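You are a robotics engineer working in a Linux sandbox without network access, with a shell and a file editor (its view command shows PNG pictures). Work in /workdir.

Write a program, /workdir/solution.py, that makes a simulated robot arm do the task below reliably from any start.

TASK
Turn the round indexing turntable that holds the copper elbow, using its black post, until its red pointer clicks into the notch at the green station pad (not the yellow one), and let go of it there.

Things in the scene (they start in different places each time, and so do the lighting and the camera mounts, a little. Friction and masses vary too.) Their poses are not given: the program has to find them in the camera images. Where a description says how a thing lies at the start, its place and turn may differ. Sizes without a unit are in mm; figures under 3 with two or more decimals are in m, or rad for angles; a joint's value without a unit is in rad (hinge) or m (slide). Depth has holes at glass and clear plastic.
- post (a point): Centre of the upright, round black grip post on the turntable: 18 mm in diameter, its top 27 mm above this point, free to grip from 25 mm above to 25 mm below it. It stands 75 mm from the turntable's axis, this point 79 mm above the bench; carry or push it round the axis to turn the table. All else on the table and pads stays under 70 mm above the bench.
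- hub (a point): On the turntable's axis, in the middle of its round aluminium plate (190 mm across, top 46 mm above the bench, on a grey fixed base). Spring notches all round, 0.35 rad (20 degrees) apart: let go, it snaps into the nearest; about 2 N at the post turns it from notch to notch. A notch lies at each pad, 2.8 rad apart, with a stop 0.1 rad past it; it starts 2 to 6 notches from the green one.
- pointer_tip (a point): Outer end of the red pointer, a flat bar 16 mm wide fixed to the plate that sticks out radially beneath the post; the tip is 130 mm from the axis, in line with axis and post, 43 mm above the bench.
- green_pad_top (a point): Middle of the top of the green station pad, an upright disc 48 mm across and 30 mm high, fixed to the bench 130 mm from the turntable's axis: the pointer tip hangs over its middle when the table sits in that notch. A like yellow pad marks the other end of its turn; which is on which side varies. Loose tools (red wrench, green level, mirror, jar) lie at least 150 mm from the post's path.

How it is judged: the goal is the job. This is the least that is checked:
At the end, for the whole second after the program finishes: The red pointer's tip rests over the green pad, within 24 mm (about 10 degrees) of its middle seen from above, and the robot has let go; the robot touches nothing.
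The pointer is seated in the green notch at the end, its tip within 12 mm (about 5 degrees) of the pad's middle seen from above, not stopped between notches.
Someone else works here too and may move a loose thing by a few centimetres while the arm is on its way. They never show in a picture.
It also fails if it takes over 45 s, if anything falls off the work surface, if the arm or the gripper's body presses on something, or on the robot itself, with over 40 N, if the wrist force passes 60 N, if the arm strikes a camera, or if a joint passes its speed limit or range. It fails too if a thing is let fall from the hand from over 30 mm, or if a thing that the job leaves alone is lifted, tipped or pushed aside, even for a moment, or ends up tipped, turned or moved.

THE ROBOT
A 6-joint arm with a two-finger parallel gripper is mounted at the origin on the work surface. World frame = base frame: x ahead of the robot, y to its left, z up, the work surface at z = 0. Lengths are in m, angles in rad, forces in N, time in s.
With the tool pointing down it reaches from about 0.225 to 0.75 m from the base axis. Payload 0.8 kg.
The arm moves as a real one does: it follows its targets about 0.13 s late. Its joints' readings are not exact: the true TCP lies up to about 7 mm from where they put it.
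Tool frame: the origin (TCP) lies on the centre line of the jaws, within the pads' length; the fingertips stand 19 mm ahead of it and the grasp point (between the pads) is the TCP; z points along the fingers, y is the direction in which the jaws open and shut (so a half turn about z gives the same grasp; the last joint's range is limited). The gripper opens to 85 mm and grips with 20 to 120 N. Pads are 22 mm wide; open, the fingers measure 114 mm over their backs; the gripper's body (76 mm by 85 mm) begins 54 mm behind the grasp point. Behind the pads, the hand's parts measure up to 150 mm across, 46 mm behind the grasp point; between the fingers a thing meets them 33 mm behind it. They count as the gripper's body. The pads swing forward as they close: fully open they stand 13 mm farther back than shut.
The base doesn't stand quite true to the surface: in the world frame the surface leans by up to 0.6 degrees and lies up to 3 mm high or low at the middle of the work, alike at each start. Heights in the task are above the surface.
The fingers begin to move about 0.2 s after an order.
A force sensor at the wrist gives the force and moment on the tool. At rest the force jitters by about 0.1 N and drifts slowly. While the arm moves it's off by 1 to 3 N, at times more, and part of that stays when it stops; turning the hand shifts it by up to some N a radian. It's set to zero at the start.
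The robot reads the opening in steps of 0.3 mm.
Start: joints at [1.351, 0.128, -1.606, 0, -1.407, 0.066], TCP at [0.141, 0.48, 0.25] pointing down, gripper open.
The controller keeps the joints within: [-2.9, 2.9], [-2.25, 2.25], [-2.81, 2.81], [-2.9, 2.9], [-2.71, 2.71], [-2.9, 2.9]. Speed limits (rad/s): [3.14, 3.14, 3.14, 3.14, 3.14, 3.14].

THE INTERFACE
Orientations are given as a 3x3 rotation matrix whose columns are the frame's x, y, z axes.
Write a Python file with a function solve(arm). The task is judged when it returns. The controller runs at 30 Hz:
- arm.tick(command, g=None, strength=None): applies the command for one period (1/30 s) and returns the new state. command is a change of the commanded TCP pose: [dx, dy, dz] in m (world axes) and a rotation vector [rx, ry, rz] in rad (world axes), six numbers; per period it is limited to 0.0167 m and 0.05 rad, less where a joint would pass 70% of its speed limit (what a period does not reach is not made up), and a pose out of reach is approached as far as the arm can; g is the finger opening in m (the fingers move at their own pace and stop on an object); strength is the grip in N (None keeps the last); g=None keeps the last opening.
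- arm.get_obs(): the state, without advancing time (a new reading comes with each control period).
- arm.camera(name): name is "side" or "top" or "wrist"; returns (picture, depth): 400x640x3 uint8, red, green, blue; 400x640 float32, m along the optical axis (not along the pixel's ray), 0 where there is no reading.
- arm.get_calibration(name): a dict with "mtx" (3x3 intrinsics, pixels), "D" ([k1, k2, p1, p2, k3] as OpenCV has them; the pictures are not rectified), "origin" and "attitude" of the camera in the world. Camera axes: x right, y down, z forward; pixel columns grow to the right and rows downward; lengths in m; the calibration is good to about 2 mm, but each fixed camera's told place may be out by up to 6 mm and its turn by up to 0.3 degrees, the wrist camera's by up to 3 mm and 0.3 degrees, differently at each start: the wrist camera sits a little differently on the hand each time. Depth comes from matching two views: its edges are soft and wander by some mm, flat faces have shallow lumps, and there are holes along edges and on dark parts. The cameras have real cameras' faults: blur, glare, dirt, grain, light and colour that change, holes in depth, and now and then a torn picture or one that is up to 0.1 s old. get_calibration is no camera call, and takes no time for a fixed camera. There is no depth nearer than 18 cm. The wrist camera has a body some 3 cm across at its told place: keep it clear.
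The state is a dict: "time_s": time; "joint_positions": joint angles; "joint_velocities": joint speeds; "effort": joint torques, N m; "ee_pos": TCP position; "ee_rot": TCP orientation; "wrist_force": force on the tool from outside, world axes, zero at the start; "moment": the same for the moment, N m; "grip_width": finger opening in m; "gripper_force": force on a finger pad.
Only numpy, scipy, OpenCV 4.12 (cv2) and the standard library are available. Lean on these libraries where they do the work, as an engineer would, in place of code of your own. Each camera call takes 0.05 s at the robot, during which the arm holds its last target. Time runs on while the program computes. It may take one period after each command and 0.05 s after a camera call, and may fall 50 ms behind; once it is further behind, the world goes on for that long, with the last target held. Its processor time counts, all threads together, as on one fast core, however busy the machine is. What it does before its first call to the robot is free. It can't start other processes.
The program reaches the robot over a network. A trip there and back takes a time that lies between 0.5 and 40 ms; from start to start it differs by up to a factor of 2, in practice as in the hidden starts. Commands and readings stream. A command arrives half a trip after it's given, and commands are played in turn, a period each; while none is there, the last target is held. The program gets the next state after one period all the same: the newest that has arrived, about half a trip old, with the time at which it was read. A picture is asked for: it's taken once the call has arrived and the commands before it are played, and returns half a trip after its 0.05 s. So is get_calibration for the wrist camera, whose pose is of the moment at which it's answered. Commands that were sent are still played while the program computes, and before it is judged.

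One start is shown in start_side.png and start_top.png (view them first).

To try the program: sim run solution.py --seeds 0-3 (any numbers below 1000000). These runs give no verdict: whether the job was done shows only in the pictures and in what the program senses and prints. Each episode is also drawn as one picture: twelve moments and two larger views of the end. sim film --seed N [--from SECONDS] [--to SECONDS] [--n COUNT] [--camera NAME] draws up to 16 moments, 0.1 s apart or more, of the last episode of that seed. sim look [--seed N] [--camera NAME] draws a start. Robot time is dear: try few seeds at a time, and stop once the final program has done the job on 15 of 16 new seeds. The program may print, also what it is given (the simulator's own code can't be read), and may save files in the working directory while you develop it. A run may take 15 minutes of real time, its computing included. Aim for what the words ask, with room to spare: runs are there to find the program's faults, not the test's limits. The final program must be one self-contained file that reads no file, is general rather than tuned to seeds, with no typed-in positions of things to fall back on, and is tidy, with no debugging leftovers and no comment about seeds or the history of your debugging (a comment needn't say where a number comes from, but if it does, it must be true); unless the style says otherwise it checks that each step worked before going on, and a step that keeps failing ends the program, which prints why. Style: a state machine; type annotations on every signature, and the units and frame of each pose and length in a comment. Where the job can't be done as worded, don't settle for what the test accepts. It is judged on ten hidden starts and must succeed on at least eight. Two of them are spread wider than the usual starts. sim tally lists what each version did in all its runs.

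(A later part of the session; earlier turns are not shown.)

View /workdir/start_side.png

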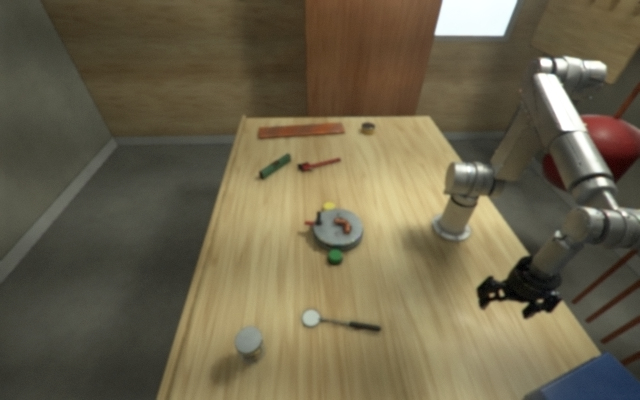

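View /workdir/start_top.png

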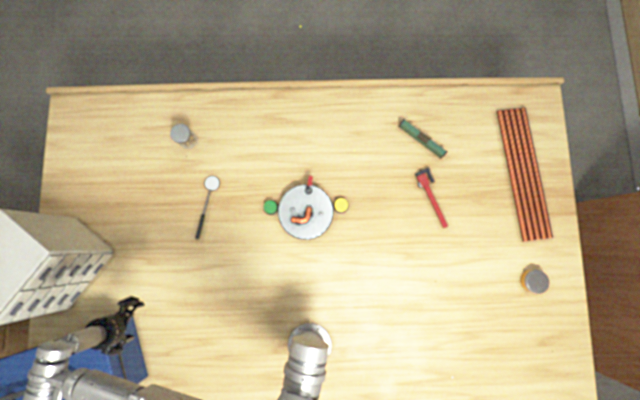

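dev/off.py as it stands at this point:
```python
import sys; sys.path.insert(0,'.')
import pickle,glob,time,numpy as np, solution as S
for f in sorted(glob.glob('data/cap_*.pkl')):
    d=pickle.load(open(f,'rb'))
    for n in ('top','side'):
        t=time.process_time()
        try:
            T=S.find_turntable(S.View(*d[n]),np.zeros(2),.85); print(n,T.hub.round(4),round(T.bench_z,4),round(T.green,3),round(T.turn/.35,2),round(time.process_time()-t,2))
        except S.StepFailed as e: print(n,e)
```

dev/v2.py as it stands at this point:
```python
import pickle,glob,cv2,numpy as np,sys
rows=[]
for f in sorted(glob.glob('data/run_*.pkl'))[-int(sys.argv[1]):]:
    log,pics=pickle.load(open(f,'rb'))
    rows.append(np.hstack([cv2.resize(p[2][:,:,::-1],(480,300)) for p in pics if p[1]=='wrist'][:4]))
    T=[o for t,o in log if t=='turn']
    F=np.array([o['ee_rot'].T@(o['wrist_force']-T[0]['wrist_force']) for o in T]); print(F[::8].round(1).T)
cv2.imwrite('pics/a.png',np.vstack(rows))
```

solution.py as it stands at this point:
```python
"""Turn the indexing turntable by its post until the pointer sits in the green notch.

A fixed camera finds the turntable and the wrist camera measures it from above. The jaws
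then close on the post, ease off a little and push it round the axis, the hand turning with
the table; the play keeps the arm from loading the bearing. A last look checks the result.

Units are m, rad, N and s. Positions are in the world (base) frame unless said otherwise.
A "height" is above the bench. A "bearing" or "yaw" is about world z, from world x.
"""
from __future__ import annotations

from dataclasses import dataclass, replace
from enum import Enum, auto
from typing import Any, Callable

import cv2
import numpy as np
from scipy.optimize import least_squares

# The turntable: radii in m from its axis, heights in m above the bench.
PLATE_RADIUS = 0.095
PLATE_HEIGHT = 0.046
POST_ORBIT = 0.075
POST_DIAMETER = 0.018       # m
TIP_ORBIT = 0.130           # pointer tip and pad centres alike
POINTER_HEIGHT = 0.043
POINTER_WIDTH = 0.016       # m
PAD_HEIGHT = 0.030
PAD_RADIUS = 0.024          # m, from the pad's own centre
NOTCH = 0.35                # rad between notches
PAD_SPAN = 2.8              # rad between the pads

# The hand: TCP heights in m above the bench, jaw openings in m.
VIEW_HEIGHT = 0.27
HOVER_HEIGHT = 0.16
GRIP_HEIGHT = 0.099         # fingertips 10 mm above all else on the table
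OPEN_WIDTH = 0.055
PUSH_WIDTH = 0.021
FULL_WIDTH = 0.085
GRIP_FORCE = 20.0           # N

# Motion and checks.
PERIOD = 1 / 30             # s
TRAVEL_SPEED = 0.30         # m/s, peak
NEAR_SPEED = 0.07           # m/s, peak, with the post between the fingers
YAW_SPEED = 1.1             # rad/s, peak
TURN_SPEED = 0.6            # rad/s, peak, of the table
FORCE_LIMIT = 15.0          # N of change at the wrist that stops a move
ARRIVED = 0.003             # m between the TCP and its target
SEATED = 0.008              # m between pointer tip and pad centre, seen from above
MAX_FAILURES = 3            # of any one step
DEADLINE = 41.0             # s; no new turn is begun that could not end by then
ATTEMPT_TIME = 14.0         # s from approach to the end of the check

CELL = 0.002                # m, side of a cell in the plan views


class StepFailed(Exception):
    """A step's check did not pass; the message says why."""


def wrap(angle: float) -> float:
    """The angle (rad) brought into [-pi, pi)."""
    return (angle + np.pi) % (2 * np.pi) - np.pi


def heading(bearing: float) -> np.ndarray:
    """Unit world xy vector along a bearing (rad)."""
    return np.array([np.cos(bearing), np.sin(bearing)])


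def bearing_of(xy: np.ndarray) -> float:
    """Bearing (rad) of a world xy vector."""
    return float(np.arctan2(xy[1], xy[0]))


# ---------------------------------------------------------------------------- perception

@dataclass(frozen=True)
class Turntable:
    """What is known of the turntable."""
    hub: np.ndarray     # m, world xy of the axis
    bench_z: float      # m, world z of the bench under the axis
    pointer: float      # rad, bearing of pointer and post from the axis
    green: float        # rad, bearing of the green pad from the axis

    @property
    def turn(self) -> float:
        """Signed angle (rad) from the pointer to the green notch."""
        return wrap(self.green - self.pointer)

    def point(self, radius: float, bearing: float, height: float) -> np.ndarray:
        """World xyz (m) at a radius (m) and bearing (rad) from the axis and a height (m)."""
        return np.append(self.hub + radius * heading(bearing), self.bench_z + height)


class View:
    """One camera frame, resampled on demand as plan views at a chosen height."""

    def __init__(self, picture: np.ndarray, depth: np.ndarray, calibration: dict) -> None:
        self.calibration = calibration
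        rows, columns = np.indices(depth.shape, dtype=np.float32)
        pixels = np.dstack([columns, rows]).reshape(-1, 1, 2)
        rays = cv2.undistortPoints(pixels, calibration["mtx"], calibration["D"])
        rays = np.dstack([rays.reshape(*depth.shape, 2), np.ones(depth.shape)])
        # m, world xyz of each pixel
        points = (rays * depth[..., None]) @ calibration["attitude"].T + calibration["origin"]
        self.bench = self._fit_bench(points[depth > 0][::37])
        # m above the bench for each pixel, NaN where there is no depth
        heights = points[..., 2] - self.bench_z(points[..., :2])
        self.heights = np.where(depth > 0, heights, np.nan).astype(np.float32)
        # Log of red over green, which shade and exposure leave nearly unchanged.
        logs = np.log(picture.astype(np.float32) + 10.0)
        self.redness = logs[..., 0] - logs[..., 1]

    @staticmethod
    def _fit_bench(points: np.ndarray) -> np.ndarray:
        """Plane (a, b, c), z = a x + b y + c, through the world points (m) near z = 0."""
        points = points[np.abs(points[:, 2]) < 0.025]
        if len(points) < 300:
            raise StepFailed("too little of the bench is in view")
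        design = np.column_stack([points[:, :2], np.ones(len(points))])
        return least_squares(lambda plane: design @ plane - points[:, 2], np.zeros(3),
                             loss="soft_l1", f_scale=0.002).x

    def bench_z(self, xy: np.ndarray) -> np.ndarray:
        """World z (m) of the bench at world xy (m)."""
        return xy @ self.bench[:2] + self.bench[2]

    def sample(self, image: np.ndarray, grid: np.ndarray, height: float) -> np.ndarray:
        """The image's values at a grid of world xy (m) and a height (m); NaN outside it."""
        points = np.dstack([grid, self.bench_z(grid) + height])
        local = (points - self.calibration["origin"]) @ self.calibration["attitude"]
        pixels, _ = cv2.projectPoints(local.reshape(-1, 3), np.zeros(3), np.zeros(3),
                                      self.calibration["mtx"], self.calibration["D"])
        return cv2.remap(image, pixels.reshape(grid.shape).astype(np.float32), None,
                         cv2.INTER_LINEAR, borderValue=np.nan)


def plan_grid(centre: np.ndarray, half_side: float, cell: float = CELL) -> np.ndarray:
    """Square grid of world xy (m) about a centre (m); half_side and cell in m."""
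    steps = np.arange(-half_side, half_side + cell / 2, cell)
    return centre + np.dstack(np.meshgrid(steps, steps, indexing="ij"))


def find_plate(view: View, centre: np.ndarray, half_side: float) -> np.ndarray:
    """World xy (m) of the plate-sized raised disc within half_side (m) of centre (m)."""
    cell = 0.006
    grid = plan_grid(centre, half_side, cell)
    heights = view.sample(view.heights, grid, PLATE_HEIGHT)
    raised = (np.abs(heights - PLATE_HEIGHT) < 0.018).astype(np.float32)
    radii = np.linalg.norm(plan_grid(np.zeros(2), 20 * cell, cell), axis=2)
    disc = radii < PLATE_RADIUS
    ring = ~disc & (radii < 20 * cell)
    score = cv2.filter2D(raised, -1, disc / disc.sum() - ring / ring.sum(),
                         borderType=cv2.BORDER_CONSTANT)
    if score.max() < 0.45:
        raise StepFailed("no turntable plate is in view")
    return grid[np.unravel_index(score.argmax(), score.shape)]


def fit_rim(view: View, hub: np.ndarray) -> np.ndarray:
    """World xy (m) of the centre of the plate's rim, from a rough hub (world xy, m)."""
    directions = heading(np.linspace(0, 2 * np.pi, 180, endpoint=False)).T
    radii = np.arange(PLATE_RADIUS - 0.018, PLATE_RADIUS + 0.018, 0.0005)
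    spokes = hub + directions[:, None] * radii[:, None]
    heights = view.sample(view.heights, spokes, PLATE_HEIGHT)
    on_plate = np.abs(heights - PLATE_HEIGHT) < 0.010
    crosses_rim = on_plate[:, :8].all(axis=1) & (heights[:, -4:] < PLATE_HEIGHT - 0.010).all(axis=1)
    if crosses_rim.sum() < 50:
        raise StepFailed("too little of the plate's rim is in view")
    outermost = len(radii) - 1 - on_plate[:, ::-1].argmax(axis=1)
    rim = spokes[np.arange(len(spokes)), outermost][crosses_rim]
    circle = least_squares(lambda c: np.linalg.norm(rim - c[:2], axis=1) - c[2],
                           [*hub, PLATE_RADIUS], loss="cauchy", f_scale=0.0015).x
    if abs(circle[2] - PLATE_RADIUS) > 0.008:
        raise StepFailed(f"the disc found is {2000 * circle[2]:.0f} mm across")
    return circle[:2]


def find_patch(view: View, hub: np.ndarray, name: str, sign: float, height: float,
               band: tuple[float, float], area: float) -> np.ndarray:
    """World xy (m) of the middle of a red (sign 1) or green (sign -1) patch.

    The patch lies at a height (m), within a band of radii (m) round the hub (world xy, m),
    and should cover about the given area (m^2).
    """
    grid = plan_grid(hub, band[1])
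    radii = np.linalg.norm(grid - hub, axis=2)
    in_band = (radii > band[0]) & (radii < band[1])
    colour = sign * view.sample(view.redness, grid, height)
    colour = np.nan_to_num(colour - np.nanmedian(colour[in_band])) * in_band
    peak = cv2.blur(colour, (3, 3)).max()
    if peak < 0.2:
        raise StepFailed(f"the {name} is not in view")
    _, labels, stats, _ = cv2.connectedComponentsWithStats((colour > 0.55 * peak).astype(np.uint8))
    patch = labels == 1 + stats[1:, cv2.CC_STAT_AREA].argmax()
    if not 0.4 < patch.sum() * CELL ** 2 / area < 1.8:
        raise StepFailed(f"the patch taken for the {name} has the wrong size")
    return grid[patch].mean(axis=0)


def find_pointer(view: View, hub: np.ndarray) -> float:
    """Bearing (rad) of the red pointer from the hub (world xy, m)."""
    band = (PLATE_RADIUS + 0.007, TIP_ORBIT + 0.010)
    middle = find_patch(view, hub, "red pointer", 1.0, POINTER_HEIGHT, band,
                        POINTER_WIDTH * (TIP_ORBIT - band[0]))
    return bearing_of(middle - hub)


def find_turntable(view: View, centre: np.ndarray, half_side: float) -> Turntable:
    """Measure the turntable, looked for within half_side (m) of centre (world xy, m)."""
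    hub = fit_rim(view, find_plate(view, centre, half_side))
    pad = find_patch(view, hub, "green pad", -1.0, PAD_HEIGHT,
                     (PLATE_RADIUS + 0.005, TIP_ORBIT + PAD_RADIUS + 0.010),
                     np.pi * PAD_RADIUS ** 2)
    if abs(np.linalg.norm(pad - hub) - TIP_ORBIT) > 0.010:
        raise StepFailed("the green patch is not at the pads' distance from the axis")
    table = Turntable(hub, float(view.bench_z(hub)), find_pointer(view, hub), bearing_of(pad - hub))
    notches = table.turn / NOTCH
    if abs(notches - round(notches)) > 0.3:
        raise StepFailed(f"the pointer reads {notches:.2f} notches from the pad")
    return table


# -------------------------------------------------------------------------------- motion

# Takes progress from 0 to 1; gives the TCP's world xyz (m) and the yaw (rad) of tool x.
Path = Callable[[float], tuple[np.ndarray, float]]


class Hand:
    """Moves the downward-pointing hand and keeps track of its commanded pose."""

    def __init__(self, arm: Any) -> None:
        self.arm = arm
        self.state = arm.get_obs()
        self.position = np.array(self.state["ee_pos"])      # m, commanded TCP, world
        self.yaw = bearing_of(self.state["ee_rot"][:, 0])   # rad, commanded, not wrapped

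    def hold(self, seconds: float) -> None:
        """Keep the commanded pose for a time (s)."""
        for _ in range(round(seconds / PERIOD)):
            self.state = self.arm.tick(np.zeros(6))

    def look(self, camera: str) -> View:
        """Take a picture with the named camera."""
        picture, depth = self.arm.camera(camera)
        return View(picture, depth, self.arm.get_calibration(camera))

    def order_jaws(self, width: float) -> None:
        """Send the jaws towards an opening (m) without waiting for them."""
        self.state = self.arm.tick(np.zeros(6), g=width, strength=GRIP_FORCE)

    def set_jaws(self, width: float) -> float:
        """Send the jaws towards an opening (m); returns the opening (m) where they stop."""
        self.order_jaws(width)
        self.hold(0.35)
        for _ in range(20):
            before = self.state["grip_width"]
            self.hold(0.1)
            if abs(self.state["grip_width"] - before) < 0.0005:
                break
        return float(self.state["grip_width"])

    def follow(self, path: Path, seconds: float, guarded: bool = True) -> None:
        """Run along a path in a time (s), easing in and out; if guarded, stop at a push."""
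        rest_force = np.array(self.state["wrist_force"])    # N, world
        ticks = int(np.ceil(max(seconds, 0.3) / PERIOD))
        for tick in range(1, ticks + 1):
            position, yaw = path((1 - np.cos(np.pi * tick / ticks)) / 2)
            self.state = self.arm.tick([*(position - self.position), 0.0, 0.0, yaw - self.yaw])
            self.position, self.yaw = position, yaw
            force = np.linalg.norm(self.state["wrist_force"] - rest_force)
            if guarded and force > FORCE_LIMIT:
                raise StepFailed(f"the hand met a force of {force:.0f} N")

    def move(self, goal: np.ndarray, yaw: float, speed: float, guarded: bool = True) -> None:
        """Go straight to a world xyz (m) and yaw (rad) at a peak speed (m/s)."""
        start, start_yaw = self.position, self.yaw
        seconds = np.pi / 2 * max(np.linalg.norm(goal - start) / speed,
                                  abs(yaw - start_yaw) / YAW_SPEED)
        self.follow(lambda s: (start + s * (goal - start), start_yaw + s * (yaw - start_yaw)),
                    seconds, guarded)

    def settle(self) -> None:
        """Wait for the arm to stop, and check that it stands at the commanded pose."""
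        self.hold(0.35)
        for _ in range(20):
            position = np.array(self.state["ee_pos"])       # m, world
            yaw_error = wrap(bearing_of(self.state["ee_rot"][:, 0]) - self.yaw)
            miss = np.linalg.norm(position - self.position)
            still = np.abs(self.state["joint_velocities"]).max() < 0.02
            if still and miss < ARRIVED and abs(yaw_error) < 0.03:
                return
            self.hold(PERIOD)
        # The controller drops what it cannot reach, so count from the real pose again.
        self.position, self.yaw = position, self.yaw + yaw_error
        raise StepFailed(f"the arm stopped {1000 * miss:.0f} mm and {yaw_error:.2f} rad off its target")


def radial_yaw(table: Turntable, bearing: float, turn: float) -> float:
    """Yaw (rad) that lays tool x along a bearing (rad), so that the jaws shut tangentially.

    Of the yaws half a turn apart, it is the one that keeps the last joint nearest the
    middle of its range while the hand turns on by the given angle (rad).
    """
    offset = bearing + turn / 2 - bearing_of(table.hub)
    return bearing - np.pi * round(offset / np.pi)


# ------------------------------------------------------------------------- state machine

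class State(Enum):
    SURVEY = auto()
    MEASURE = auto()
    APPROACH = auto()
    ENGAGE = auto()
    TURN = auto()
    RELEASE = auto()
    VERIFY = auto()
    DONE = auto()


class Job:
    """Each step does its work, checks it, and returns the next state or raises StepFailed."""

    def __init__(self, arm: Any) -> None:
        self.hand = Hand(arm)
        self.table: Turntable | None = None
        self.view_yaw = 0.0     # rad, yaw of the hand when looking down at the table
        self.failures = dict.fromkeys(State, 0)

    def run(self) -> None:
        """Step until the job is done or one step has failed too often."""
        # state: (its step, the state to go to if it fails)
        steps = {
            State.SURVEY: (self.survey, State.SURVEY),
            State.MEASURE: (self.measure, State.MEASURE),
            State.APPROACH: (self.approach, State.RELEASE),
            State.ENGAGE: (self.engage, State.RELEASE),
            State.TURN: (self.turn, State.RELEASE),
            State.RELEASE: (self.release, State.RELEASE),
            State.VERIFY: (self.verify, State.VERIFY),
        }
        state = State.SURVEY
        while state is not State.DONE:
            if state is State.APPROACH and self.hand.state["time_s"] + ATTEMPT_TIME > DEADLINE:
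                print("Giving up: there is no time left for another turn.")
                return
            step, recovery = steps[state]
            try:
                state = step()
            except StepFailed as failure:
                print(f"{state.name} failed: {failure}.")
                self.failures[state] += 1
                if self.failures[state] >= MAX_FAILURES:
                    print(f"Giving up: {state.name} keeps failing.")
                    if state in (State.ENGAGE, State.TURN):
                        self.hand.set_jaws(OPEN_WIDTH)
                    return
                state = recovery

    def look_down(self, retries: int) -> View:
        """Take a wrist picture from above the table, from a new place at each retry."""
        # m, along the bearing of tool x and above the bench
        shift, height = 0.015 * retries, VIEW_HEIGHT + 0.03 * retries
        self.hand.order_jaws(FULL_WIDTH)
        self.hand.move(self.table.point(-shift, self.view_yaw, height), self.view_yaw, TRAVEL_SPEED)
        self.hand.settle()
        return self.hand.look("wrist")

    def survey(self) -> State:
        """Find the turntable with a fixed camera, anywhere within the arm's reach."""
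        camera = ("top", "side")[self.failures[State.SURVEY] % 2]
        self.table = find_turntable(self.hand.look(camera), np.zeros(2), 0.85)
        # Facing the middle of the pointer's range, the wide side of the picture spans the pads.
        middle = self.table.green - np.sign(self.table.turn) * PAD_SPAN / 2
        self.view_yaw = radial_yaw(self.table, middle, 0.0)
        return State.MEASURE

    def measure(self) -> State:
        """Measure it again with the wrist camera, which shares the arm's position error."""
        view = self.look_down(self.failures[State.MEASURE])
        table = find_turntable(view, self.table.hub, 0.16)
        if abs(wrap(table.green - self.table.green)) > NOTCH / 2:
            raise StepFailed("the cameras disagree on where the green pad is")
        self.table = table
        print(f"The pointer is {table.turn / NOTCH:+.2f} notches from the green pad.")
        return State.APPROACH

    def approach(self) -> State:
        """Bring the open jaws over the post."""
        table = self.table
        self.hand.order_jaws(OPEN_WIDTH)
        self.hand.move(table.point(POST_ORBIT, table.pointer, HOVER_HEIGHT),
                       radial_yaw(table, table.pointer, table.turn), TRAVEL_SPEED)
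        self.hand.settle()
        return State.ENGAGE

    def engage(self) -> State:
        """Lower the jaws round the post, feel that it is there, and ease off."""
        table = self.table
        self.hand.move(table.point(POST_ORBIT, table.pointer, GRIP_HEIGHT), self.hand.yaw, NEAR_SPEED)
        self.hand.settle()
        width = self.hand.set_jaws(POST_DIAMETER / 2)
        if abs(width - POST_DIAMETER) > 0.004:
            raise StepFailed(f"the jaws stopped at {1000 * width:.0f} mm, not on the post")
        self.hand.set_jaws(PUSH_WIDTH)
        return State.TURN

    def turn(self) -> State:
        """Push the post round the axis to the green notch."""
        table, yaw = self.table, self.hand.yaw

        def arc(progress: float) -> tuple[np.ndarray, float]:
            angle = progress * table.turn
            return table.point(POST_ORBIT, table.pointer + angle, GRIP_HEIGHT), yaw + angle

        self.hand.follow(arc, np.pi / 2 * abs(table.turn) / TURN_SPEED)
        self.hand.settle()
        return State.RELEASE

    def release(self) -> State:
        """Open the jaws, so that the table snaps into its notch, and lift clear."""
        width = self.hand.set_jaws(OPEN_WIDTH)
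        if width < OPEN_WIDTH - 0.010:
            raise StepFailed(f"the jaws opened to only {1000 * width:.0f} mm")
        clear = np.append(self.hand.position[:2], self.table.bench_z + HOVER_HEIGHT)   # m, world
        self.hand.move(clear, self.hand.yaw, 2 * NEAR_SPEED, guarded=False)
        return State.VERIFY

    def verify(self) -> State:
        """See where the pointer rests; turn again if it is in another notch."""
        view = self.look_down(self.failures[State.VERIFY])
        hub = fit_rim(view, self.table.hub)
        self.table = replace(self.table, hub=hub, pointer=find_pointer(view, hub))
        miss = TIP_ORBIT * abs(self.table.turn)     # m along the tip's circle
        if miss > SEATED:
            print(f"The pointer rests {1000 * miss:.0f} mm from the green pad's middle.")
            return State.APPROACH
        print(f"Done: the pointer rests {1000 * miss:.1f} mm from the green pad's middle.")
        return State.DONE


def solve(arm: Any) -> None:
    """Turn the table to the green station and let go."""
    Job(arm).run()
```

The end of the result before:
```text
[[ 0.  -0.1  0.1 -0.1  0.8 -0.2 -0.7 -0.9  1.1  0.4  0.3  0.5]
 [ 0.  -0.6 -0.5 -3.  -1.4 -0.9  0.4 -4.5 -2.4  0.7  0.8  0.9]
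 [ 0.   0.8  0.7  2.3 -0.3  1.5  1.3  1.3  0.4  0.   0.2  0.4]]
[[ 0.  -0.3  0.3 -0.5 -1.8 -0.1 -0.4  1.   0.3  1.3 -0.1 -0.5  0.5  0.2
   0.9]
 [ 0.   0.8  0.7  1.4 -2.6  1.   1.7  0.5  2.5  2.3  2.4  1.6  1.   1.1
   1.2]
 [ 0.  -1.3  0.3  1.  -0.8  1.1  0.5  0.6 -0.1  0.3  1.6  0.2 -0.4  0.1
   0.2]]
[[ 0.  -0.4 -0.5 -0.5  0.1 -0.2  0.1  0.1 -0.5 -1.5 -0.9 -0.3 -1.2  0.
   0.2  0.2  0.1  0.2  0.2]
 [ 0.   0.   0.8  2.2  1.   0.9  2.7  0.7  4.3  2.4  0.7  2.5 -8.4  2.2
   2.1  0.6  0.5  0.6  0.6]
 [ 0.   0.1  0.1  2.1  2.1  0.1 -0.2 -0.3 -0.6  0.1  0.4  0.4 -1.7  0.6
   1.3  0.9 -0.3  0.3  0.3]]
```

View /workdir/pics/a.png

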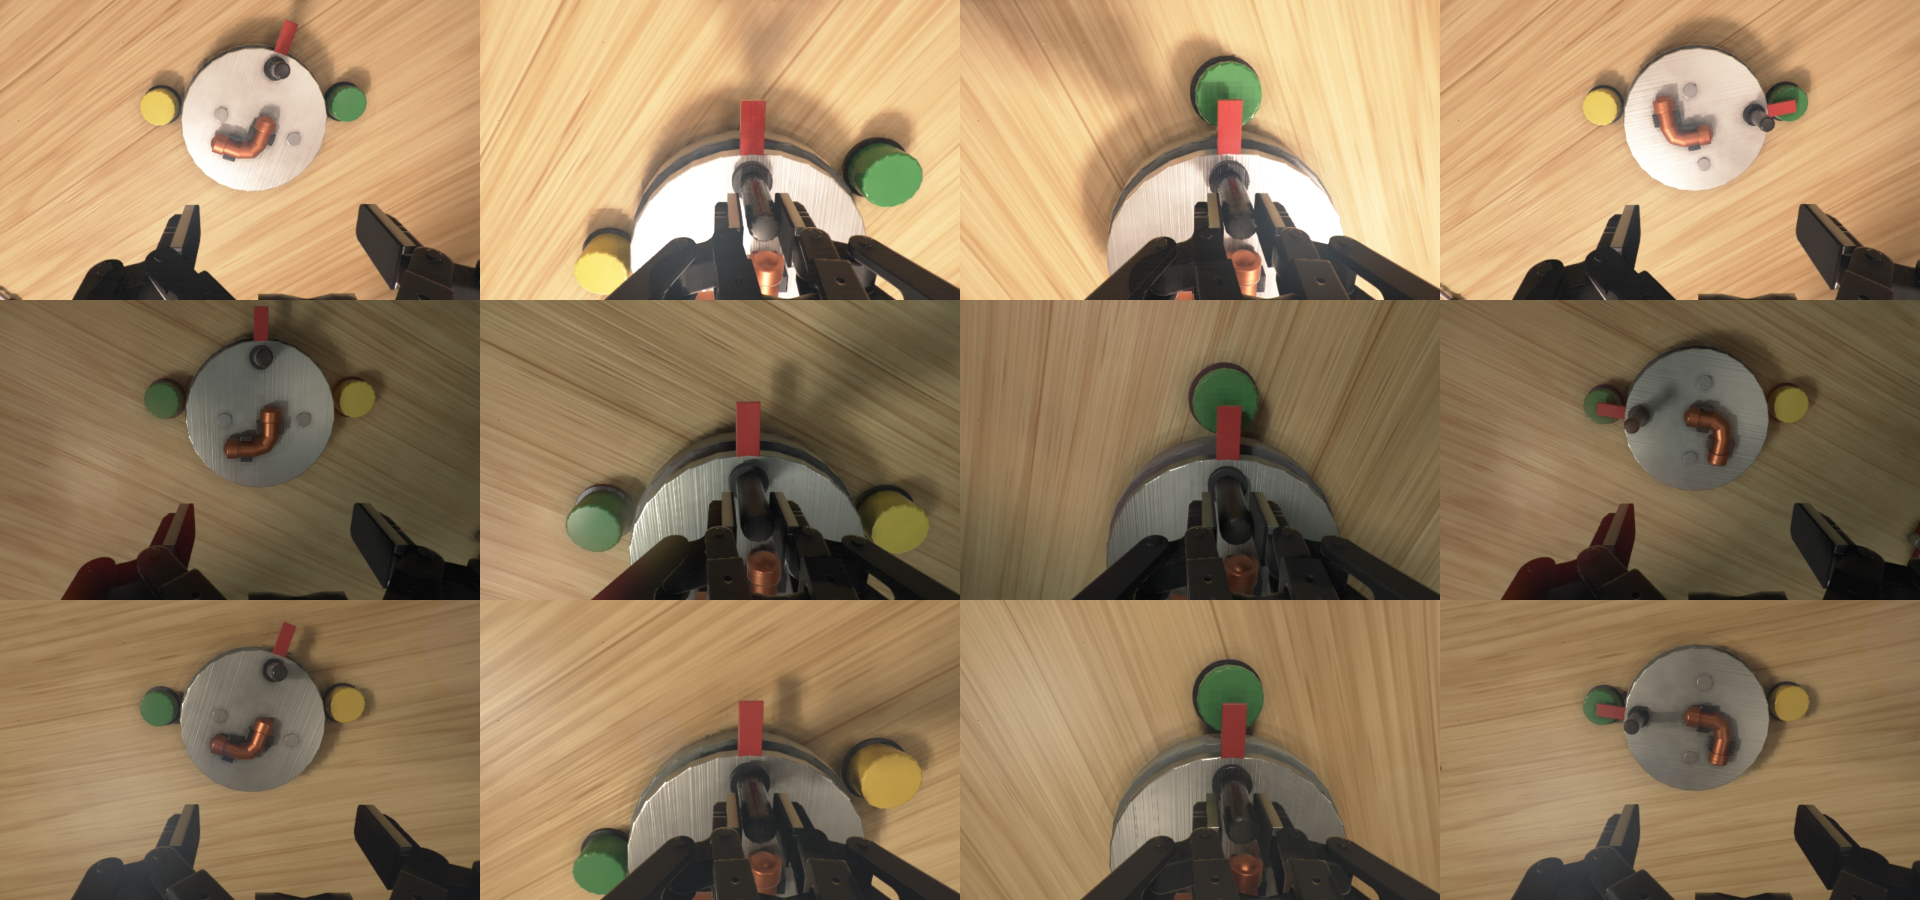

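```bash
cd /workdir; python3 - <<'E'
s=open('solution.py').read()
def r(a,b):
    global s
    assert s.count(a)==1,a
    s=s.replace(a,b)
r("VIEW_HEIGHT = 0.27","VIEW_HEIGHT = 0.29")
r("FORCE_LIMIT = 15.0 ","FORCE_LIMIT = 20.0 ")
r("""DEADLINE = 41.0             # s; no new turn is begun that could not end by then
ATTEMPT_TIME = 14.0         # s from approach to the end of the check
""","""LAST_START = 26.0           # s; a turn begun later might not end within the time allowed
""")
r('''self.hand.state["time_s"] + ATTEMPT_TIME > DEADLINE''','''self.hand.state["time_s"] > LAST_START''')
r('''        # m, along the bearing of tool x and above the bench
        shift, height = 0.015 * retries, VIEW_HEIGHT + 0.03 * retries
''','''        shift = 0.010 + 0.015 * retries             # m from the axis, along tool x
        height = VIEW_HEIGHT + 0.020 * retries      # m above the bench
''')
r("point(-shift,","point(shift,")
r('''        table = find_turntable(view, self.table.hub, 0.16)
        if abs(wrap(table.green - self.table.green)) > NOTCH / 2:
            raise StepFailed("the cameras disagree on where the green pad is")
        self.table = table
        print(f"The pointer is {table.turn / NOTCH:+.2f}''','''        self.table = find_turntable(view, self.table.hub, 0.16)
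        print(f"The pointer is {self.table.turn / NOTCH:+.2f}''')
r('''            if guarded and force > FORCE_LIMIT:
''','''            if guarded and force > FORCE_LIMIT:
                # The target runs ahead of the arm: take it back, so as not to go on pressing.
                self.move(np.array(self.state["ee_pos"]), self.yaw, TRAVEL_SPEED, guarded=False)
''')
r('''                        self.hand.set_jaws(OPEN_WIDTH)
                    return''','''                        with suppress(StepFailed):
                            self.release()
                    return''')
r("from dataclasses","from contextlib import suppress\nfrom dataclasses")
r('''    crosses_rim = on_plate[:, :8].all(axis=1) & (heights[:, -4:] < PLATE_HEIGHT - 0.010).all(axis=1)
''','''    below_plate = heights < PLATE_HEIGHT - 0.010
    crosses_rim = on_plate[:, :8].all(axis=1) & below_plate[:, -4:].all(axis=1)
''')
r('''        raise StepFailed(f"the arm stopped {1000 * miss:.0f} mm and {yaw_error:.2f} rad off its target")''','''        raise StepFailed(f"the arm is {1000 * miss:.0f} mm and {yaw_error:.2f} rad off its target")''')
r('''        table = self.table
        self.hand.move(table.point(POST_ORBIT, table.pointer, GRIP_HEIGHT), self.hand.yaw, NEAR_SPEED)''','''        post = self.table.point(POST_ORBIT, self.table.pointer, GRIP_HEIGHT)    # m, world
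        self.hand.move(post, self.hand.yaw, NEAR_SPEED)''')
open('solution.py','w').write(s)
E
cat > dev/margins.py <<'E'
import sys,pickle,glob,numpy as np,types
s=open('solution.py').read()
s=s.replace("    if score.max() <","    print('score %.2f'%score.max(),end=' ')\n    if score.max() <").replace("    if crosses_rim.sum() <","    print('rim',crosses_rim.sum(),end=' ')\n    if crosses_rim.sum() <").replace("    if abs(circle[2]","    print('R %.4f'%circle[2],end=' ')\n    if abs(circle[2]").replace("    if not 0.4 <","    print(name,'%.2f a%.2f'%(peak,patch.sum()*CELL**2/area),end=' ')\n    if not 0.4 <")
S=types.ModuleType('S');sys.modules['S']=S;exec(s,S.__dict__)
for f in sorted(glob.glob('data/cap_*.pkl')):
    d=pickle.load(open(f,'rb'))
    for n in('top','side'): S.find_turntable(S.View(*d[n]),np.zeros(2),.85);print(n)
for f in sorted(glob.glob('data/run_*.pkl')):
    log,pics=pickle.load(open(f,'rb'))
    p=[p for p in pics if p[0]=='measure'][-1]; v=S.View(*p[2:]); T=S.find_turntable(v,np.array([.5,0]),.3)
    g=S.plan_grid(T.hub,.05); print('plate h %.4f'%np.nanmedian(v.sample(v.heights,g,.046)))
    for tag in('engage','turn'):
        p=[p for p in pics if p[0]==tag][-1]; o=[o for t,o in log if t==tag][-1]; v=S.View(*p[2:])
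        g=S.plan_grid(o['ee_pos'][:2],.1,.0005); c=v.sample(v.redness,g,.043); L=(g-o['ee_pos'][:2])@o['ee_rot'][:2,:2]
        m=(c>.55)&(abs(L[...,1])<.02)&(abs(L[...,0])>.025)&(abs(L[...,0])<.07)&((g-o['ee_pos'][:2])@(o['ee_pos'][:2]-T.hub)>0)
        print('   ',tag,'tip radial (55)',np.percentile(abs(L[m][:,0]),99).round(4),'tang',L[m][:,1].mean().round(4),'tcp h',round(o['ee_pos'][2]-v.bench_z(o['ee_pos'][:2]),4))
E
python3 dev/margins.py
```

```text
score 0.85 rim 163 R 0.0930 green pad 0.72 a0.84 red pointer 0.78 a0.70 top
score 0.78 rim 157 R 0.0941 green pad 0.75 a1.06 red pointer 0.46 a1.18 side
score 0.86 rim 162 R 0.0929 green pad 0.63 a0.90 red pointer 0.76 a0.71 top
score 0.67 rim 131 R 0.0956 green pad 0.86 a1.26 red pointer 0.43 a1.15 side
score 0.81 rim 162 R 0.0930 green pad 0.71 a0.92 red pointer 0.86 a0.79 top
score 0.73 rim 134 R 0.0942 green pad 0.78 a1.22 red pointer 0.59 a1.42 side
score 0.84 rim 160 R 0.0928 green pad 0.66 a0.97 red pointer 0.81 a0.79 top
score 0.79 rim 161 R 0.0939 green pad 0.51 a0.56 red pointer 0.37 a1.14 side
score 0.84 rim 156 R 0.0932 green pad 0.70 a0.91 red pointer 0.72 a0.78 top
score 0.81 rim 166 R 0.0941 green pad 0.74 a1.08 red pointer 0.47 a1.13 side
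score 0.84 rim 160 R 0.0928 green pad 0.47 a0.88 red pointer 0.85 a0.82 top
score 0.77 rim 147 R 0.0937 green pad 0.37 a0.44 red pointer 0.68 a0.87 side
score 0.80 rim 151 R 0.0934 green pad 0.59 a0.95 red pointer 0.65 a0.98 plate h 0.0463
    engage tip radial (55) 0.054 tang 0.0008 tcp h 0.0986
    turn tip radial (55) 0.0544 tang -0.0012 tcp h 0.0991
score 0.80 rim 160 R 0.0932 green pad 0.48 a0.83 red pointer 0.71 a0.98 plate h 0.0464
    engage tip radial (55) 0.053 tang -0.0019 tcp h 0.0993
    turn tip radial (55) 0.0499 tang -0.0014 tcp h 0.1001
score 0.79 rim 157 R 0.0939 green pad 0.54 a0.94 red pointer 0.63 a0.97 plate h 0.0466
    engage tip radial (55) 0.0537 tang -0.0004 tcp h 0.0982
    turn tip radial (55) 0.0516 tang 0.0017 tcp h 0.0991
```

```bash
cd /workdir; cat solution.py > dev/f1.py; cat >> dev/f1.py <<'E'
_m=Job.measure
def m(s):
    r=_m(s); s.g=s.table.green; s.table=replace(s.table,green=s.g-np.sign(s.table.turn)*NOTCH); return r
_r=Job.release
def rel(s):
    s.table=replace(s.table,green=s.g); return _r(s)
Job.measure=m; Job.release=rel
E
cat solution.py > dev/f2.py; cat >> dev/f2.py <<'E'
_s=Job.survey
def sv(s):
    r=_s(s); s.view_yaw+=np.pi*(1 if s.view_yaw<bearing_of(s.table.hub) else -1)*0.85; return r
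_m=Job.measure
def m(s):
    r=_m(s); s.table=replace(s.table,pointer=s.table.pointer+np.sign(s.table.turn)*1.0); return r
Job.survey=sv; Job.measure=m
E
sim run dev/f1.py --seeds 3; sim run dev/f2.py --seeds 4
```

```text
seed 3: ran (26.11 s, 0.07 s of it while the program computed)
  peaks (forces smoothed over 0.04 s; joint_speed as a share of its limit): {'wrist_N': 6.38, 'joint_speed': 0.3}
  printed:
    The pointer is +3.96 notches from the green pad.
    The pointer rests 45 mm from the green pad's middle.
    Done: the pointer rests 1.2 mm from the green pad's middle.
seed 3 drawn, picture: /workdir/pics/film_10_3.png
1 run
seed 4: ran (29.77 s, 0.14 s of it while the program computed)
  peaks (forces smoothed over 0.04 s; joint_speed as a share of its limit): {'wrist_N': 5.2, 'joint_speed': 0.39}
  printed:
    The pointer is -4.01 notches from the green pad.
    ENGAGE failed: the jaws stopped at 9 mm, not on the post.
    The pointer rests 183 mm from the green pad's middle.
    Done: the pointer rests 3.6 mm from the green pad's middle.
seed 4 drawn, picture: /workdir/pics/film_11_4.png
1 run
```

```bash
cd /workdir; sim run solution.py --seeds 100-107
```

```text
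seed 100: ran (17.74 s, 0.17 s of it while the program computed)
  peaks (forces smoothed over 0.04 s; joint_speed as a share of its limit): {'wrist_N': 4.85, 'joint_speed': 0.31}
  printed:
    The pointer is +5.03 notches from the green pad.
    Done: the pointer rests 0.2 mm from the green pad's middle.
seed 101: ran (1.81 s, 0.28 s of it while the program computed)
  peaks (forces smoothed over 0.04 s; joint_speed as a share of its limit): {'wrist_N': 0.01, 'joint_speed': 0.0}
  printed:
    SURVEY failed: the pointer reads 3.50 notches from the pad.
    SURVEY failed: the pointer reads 3.45 notches from the pad.
    SURVEY failed: the pointer reads 3.49 notches from the pad.
    Giving up: SURVEY keeps failing.
seed 102: ran (16.42 s, 0.1 s of it while the program computed)
  peaks (forces smoothed over 0.04 s; joint_speed as a share of its limit): {'wrist_N': 6.48, 'joint_speed': 0.31}
  printed:
    The pointer is +3.96 notches from the green pad.
    Done: the pointer rests 0.0 mm from the green pad's middle.
seed 103: ran (18.33 s, 0.17 s of it while the program computed)
  peaks (forces smoothed over 0.04 s; joint_speed as a share of its limit): {'wrist_N': 4.91, 'joint_speed': 0.31}
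  printed:
    The pointer is -5.02 notches from the green pad.
    Done: the pointer rests 0.2 mm from the green pad's middle.
seed 104: ran (16.66 s, 0.16 s of it while the program computed)
  peaks (forces smoothed over 0.04 s; joint_speed as a share of its limit): {'wrist_N': 4.38, 'joint_speed': 0.3}
  printed:
    The pointer is -3.97 notches from the green pad.
    Done: the pointer rests 1.0 mm from the green pad's middle.
seed 105: ran (18.01 s, 0.08 s of it while the program computed)
  peaks (forces smoothed over 0.04 s; joint_speed as a share of its limit): {'wrist_N': 5.72, 'joint_speed': 0.3}
  printed:
    The pointer is -4.98 notches from the green pad.
    Done: the pointer rests 3.6 mm from the green pad's middle.
seed 106: ran (16.22 s, 0.11 s of it while the program computed)
  peaks (forces smoothed over 0.04 s; joint_speed as a share of its limit): {'wrist_N': 5.0, 'joint_speed': 0.31}
  printed:
    The pointer is -3.00 notches from the green pad.
    Done: the pointer rests 0.6 mm from the green pad's middle.
seed 107: ran (15.92 s, 0.13 s of it while the program computed)
  peaks (forces smoothed over 0.04 s; joint_speed as a share of its limit): {'wrist_N': 5.23, 'joint_speed': 0.3}
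  printed:
    The pointer is -2.93 notches from the green pad.
    Done: the pointer rests 0.9 mm from the green pad's middle.
seed 100 drawn, picture: /workdir/pics/film_19_100.png
seed 102 drawn, picture: /workdir/pics/film_19_102.png
seed 103 drawn, picture: /workdir/pics/film_19_103.png
seed 104 drawn, picture: /workdir/pics/film_19_104.png
seed 105 drawn, picture: /workdir/pics/film_19_105.png
seed 106 drawn, picture: /workdir/pics/film_19_106.png
seed 107 drawn, picture: /workdir/pics/film_19_107.png
8 run
```

```bash
cd /workdir; sim look --seed 101 --camera top
```

View /workdir/pics/film_19_105.png

```text
picture: /workdir/pics/look_1.png
```

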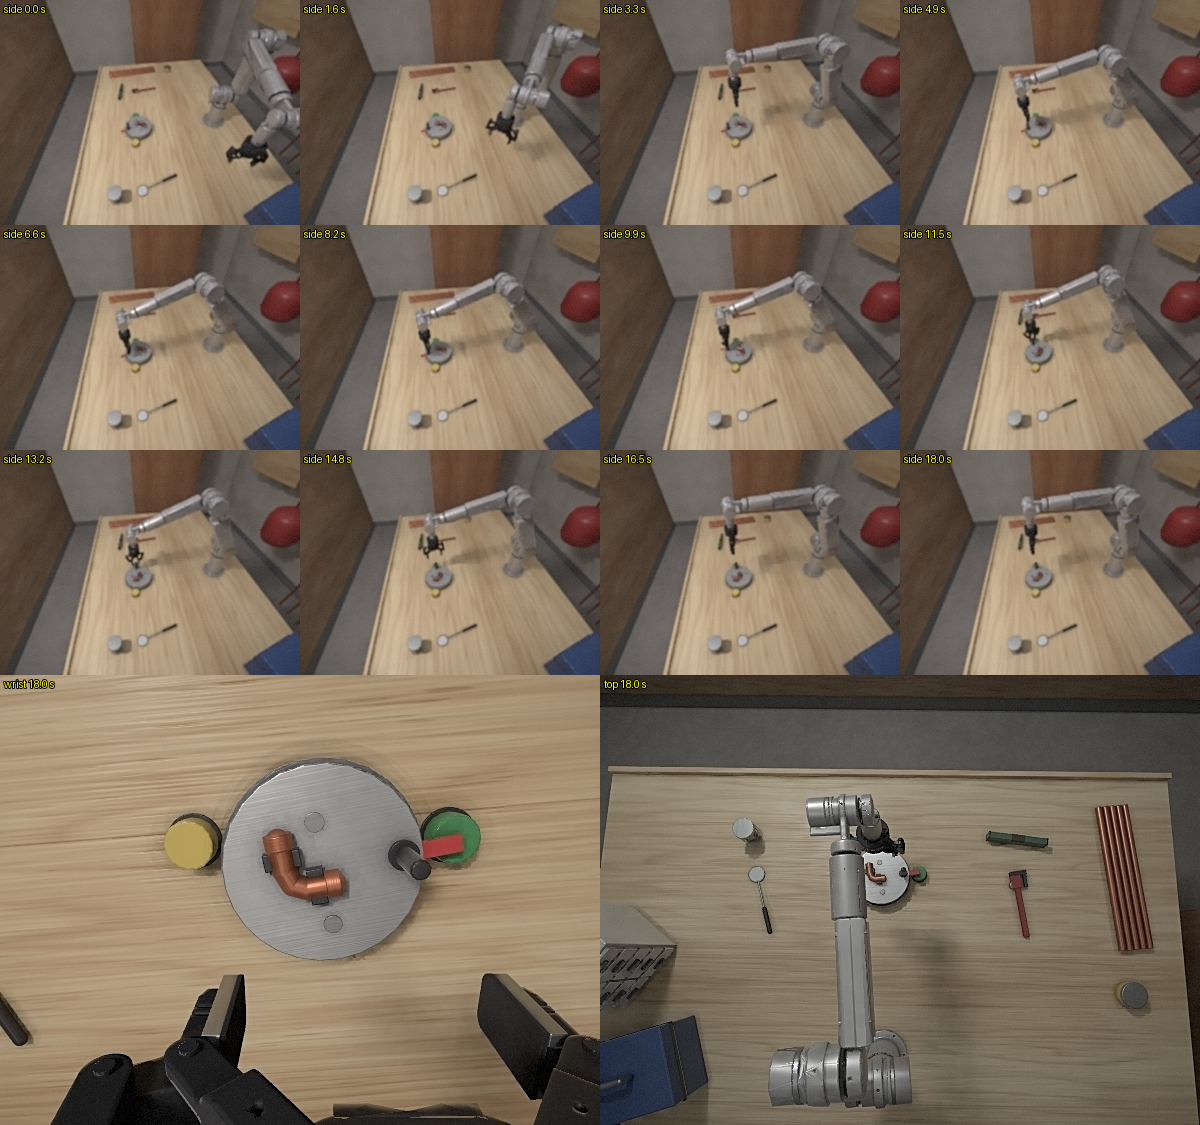

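View /workdir/pics/look_1.png

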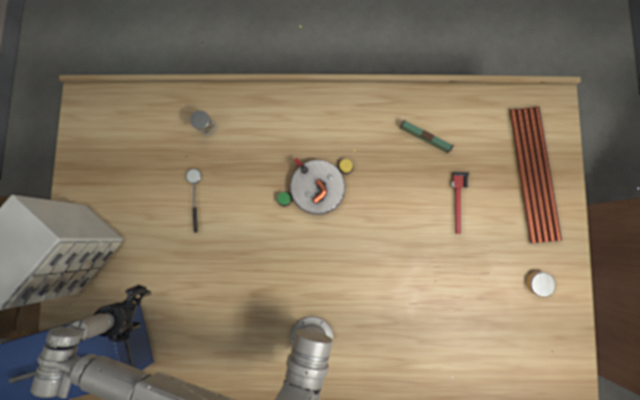

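```bash
cd /workdir; python3 - <<'E'
s=open('solution.py').read()
a=s.index("    table = Turntable(hub,"); b=s.index("    return table\n")+len("    return table\n")
s=s[:a]+"    return Turntable(hub, float(view.bench_z(hub)), find_pointer(view, hub), bearing_of(pad - hub))\n"+s[b:]
open('solution.py','w').write(s)
E
sim run solution.py --seeds 101; sim run solution.py --seeds 200-207
```

```text
seed 101: ran (16.72 s, 0.13 s of it while the program computed)
  peaks (forces smoothed over 0.04 s; joint_speed as a share of its limit): {'wrist_N': 5.17, 'joint_speed': 0.3}
  printed:
    The pointer is +3.48 notches from the green pad.
    Done: the pointer rests 0.5 mm from the green pad's middle.
seed 101 drawn, picture: /workdir/pics/film_20_101.png
1 run
seed 200: ran (18.21 s, 0.16 s of it while the program computed)
  peaks (forces smoothed over 0.04 s; joint_speed as a share of its limit): {'wrist_N': 5.01, 'joint_speed': 0.32}
  printed:
    The pointer is +5.00 notches from the green pad.
    Done: the pointer rests 1.5 mm from the green pad's middle.
seed 201: ran (17.18 s, 0.17 s of it while the program computed)
  peaks (forces smoothed over 0.04 s; joint_speed as a share of its limit): {'wrist_N': 6.14, 'joint_speed': 0.3}
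  printed:
    The pointer is +4.02 notches from the green pad.
    Done: the pointer rests 0.5 mm from the green pad's middle.
seed 202: ran (15.5 s, 0.17 s of it while the program computed)
  peaks (forces smoothed over 0.04 s; joint_speed as a share of its limit): {'wrist_N': 5.2, 'joint_speed': 0.3}
  printed:
    The pointer is +2.95 notches from the green pad.
    Done: the pointer rests 1.7 mm from the green pad's middle.
seed 203: ran (18.52 s, 0.16 s of it while the program computed)
  peaks (forces smoothed over 0.04 s; joint_speed as a share of its limit): {'wrist_N': 4.31, 'joint_speed': 0.31}
  printed:
    The pointer is +5.03 notches from the green pad.
    Done: the pointer rests 0.2 mm from the green pad's middle.
seed 204: ran (15.37 s, 0.12 s of it while the program computed)
  peaks (forces smoothed over 0.04 s; joint_speed as a share of its limit): {'wrist_N': 4.73, 'joint_speed': 0.31}
  printed:
    The pointer is -2.96 notches from the green pad.
    Done: the pointer rests 2.4 mm from the green pad's middle.
seed 205: ran (17.77 s, 0.07 s of it while the program computed)
  peaks (forces smoothed over 0.04 s; joint_speed as a share of its limit): {'wrist_N': 4.53, 'joint_speed': 0.3}
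  printed:
    The pointer is -3.93 notches from the green pad.
    Done: the pointer rests 4.6 mm from the green pad's middle.
seed 206: ran (16.22 s, 0.09 s of it while the program computed)
  peaks (forces smoothed over 0.04 s; joint_speed as a share of its limit): {'wrist_N': 6.09, 'joint_speed': 0.31}
  printed:
    The pointer is +3.01 notches from the green pad.
    Done: the pointer rests 0.2 mm from the green pad's middle.
seed 207: ran (17.42 s, 0.15 s of it while the program computed)
  peaks (forces smoothed over 0.04 s; joint_speed as a share of its limit): {'wrist_N': 4.53, 'joint_speed': 0.31}
  printed:
    The pointer is -3.94 notches from the green pad.
    Done: the pointer rests 5.3 mm from the green pad's middle.
seed 200 drawn, picture: /workdir/pics/film_28_200.png
seed 201 drawn, picture: /workdir/pics/film_28_201.png
seed 202 drawn, picture: /workdir/pics/film_28_202.png
seed 203 drawn, picture: /workdir/pics/film_28_203.png
seed 204 drawn, picture: /workdir/pics/film_28_204.png
seed 205 drawn, picture: /workdir/pics/film_28_205.png
seed 206 drawn, picture: /workdir/pics/film_28_206.png
seed 207 drawn, picture: /workdir/pics/film_28_207.png
8 run
```

```bash
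cd /workdir; cat > dev/ends.py <<'E'
import cv2,sys,numpy as np
I=[cv2.resize(cv2.imread(f)[715:995,130:520],None,fx=1.25,fy=1.25,interpolation=cv2.INTER_CUBIC) for f in sys.argv[1:]]
cv2.imwrite('pics/a.png',np.vstack([np.hstack(I[i:i+4]) for i in range(0,len(I),4)]))
E
python3 dev/ends.py pics/film_28_20*.png
```

View /workdir/pics/a.png

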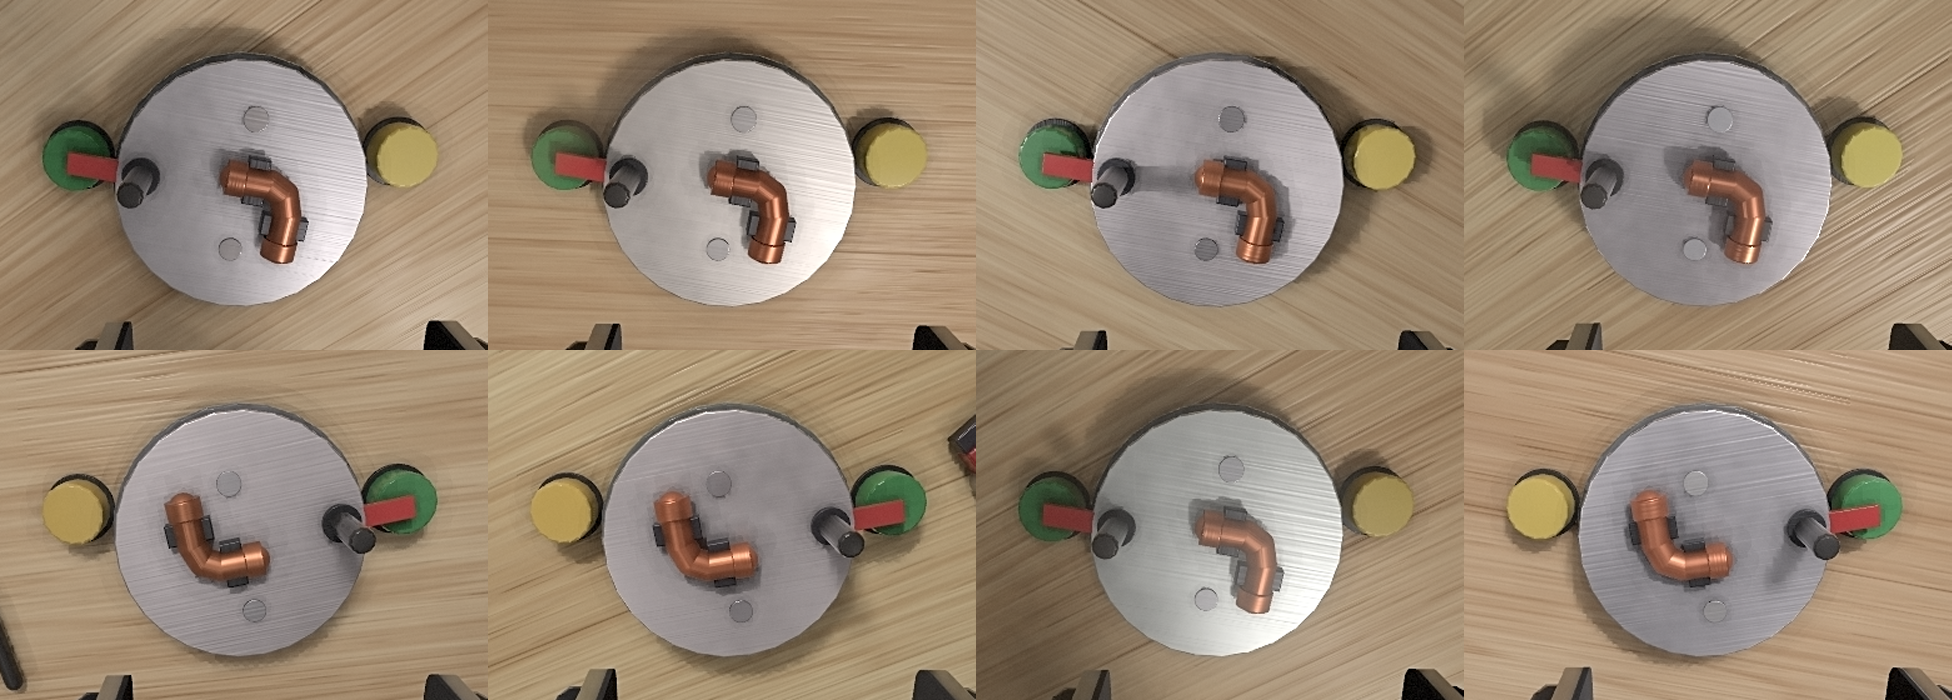

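```bash
cd /workdir; sim run solution.py --seeds 208-215; python3 dev/ends.py $(ls -t pics/film_*_2*.png | head -8 | sort); sim tally
```

View /workdir/pics/a.png

```text
seed 208: ran (17.7 s, 0.16 s of it while the program computed)
  peaks (forces smoothed over 0.04 s; joint_speed as a share of its limit): {'wrist_N': 6.25, 'joint_speed': 0.3}
  printed:
    The pointer is -4.98 notches from the green pad.
    Done: the pointer rests 0.1 mm from the green pad's middle.
seed 209: ran (17.98 s, 0.17 s of it while the program computed)
  peaks (forces smoothed over 0.04 s; joint_speed as a share of its limit): {'wrist_N': 4.86, 'joint_speed': 0.31}
  printed:
    The pointer is -4.94 notches from the green pad.
    Done: the pointer rests 3.5 mm from the green pad's middle.
seed 210: ran (16.02 s, 0.17 s of it while the program computed)
  peaks (forces smoothed over 0.04 s; joint_speed as a share of its limit): {'wrist_N': 4.65, 'joint_speed': 0.3}
  printed:
    The pointer is +2.96 notches from the green pad.
    Done: the pointer rests 2.2 mm from the green pad's middle.
seed 211: ran (15.92 s, 0.19 s of it while the program computed)
  peaks (forces smoothed over 0.04 s; joint_speed as a share of its limit): {'wrist_N': 4.86, 'joint_speed': 0.3}
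  printed:
    The pointer is -3.00 notches from the green pad.
    Done: the pointer rests 0.2 mm from the green pad's middle.
seed 212: ran (18.08 s, 0.15 s of it while the program computed)
  peaks (forces smoothed over 0.04 s; joint_speed as a share of its limit): {'wrist_N': 4.8, 'joint_speed': 0.3}
  printed:
    The pointer is -5.01 notches from the green pad.
    Done: the pointer rests 1.4 mm from the green pad's middle.
seed 213: ran (17.37 s, 0.14 s of it while the program computed)
  peaks (forces smoothed over 0.04 s; joint_speed as a share of its limit): {'wrist_N': 5.17, 'joint_speed': 0.3}
  printed:
    The pointer is -4.97 notches from the green pad.
    Done: the pointer rests 2.6 mm from the green pad's middle.
seed 214: ran (17.92 s, 0.14 s of it while the program computed)
  peaks (forces smoothed over 0.04 s; joint_speed as a share of its limit): {'wrist_N': 5.3, 'joint_speed': 0.31}
  printed:
    The pointer is +5.05 notches from the green pad.
    Done: the pointer rests 0.1 mm from the green pad's middle.
seed 215: ran (16.79 s, 0.13 s of it while the program computed)
  peaks (forces smoothed over 0.04 s; joint_speed as a share of its limit): {'wrist_N': 5.56, 'joint_speed': 0.32}
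  printed:
    The pointer is -2.89 notches from the green pad.
    Done: the pointer rests 2.7 mm from the green pad's middle.
seed 208 drawn, picture: /workdir/pics/film_36_208.png
seed 209 drawn, picture: /workdir/pics/film_36_209.png
seed 210 drawn, picture: /workdir/pics/film_36_210.png
seed 211 drawn, picture: /workdir/pics/film_36_211.png
seed 212 drawn, picture: /workdir/pics/film_36_212.png
seed 213 drawn, picture: /workdir/pics/film_36_213.png
seed 214 drawn, picture: /workdir/pics/film_36_214.png
seed 215 drawn, picture: /workdir/pics/film_36_215.png
8 run
version 1, dev/cap.py: 6 runs, on seeds 0-5; peak wrist force 0 N, highest fall 0 mm, largest shift of a thing to be left alone 0 mm
version 2, dev/spy.py: 3 runs, on seeds 0-2; peak wrist force 5 N, highest fall 0 mm, largest shift of a thing to be left alone 0 mm
version 3, dev/f1.py: 1 runs, on seeds 3; peak wrist force 6 N, highest fall 0 mm, largest shift of a thing to be left alone 0 mm
version 4, dev/f2.py: 1 runs, on seeds 4; peak wrist force 5 N, highest fall 0 mm, largest shift of a thing to be left alone 0 mm
version 5, solution.py: 8 runs, on seeds 100-107; peak wrist force 6 N, highest fall 0 mm, largest shift of a thing to be left alone 0 mm
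version 6, solution.py as it stands: 17 runs, on seeds 101,200-215; peak wrist force 6 N, highest fall 0 mm, largest shift of a thing to be left alone 0 mm
```

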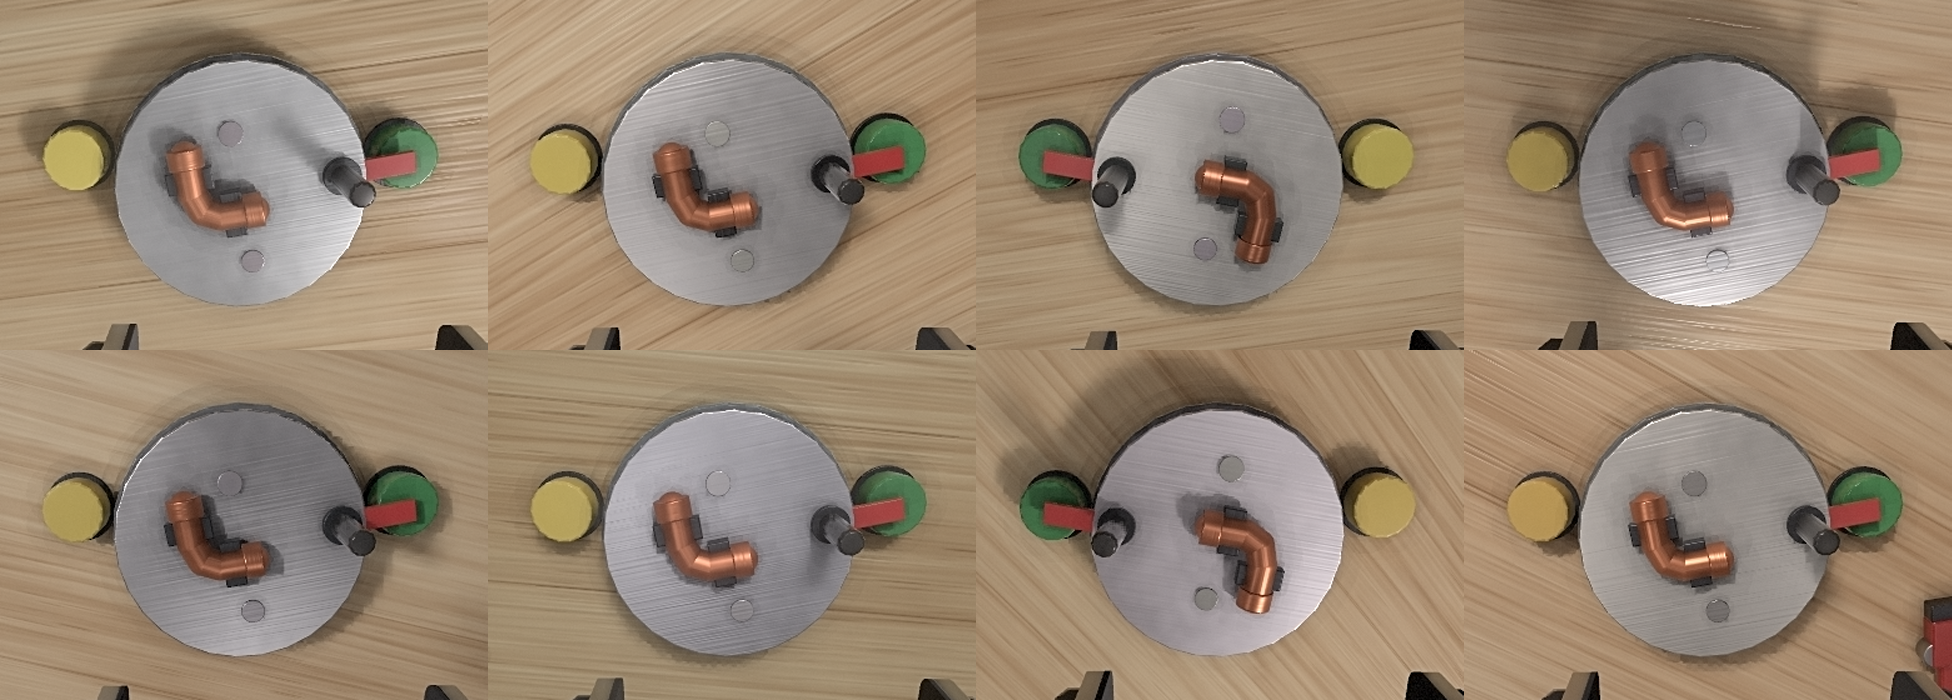

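```bash
cd /workdir; grep -nE "seed|open\(|pickle|^import|^from" solution.py; for c in $(grep -oE "^[A-Z_]+ =" solution.py | tr -d ' ='); do [ $(grep -cw $c solution.py) -lt 2 ] && echo unused $c; done; wc -l solution.py; rm -rf data __pycache__
```

```text
10:from __future__ import annotations
12:from contextlib import suppress
13:from dataclasses import dataclass, replace
14:from enum import Enum, auto
15:from typing import Any, Callable
17:import cv2
18:import numpy as np
19:from scipy.optimize import least_squares
445 solution.py
```

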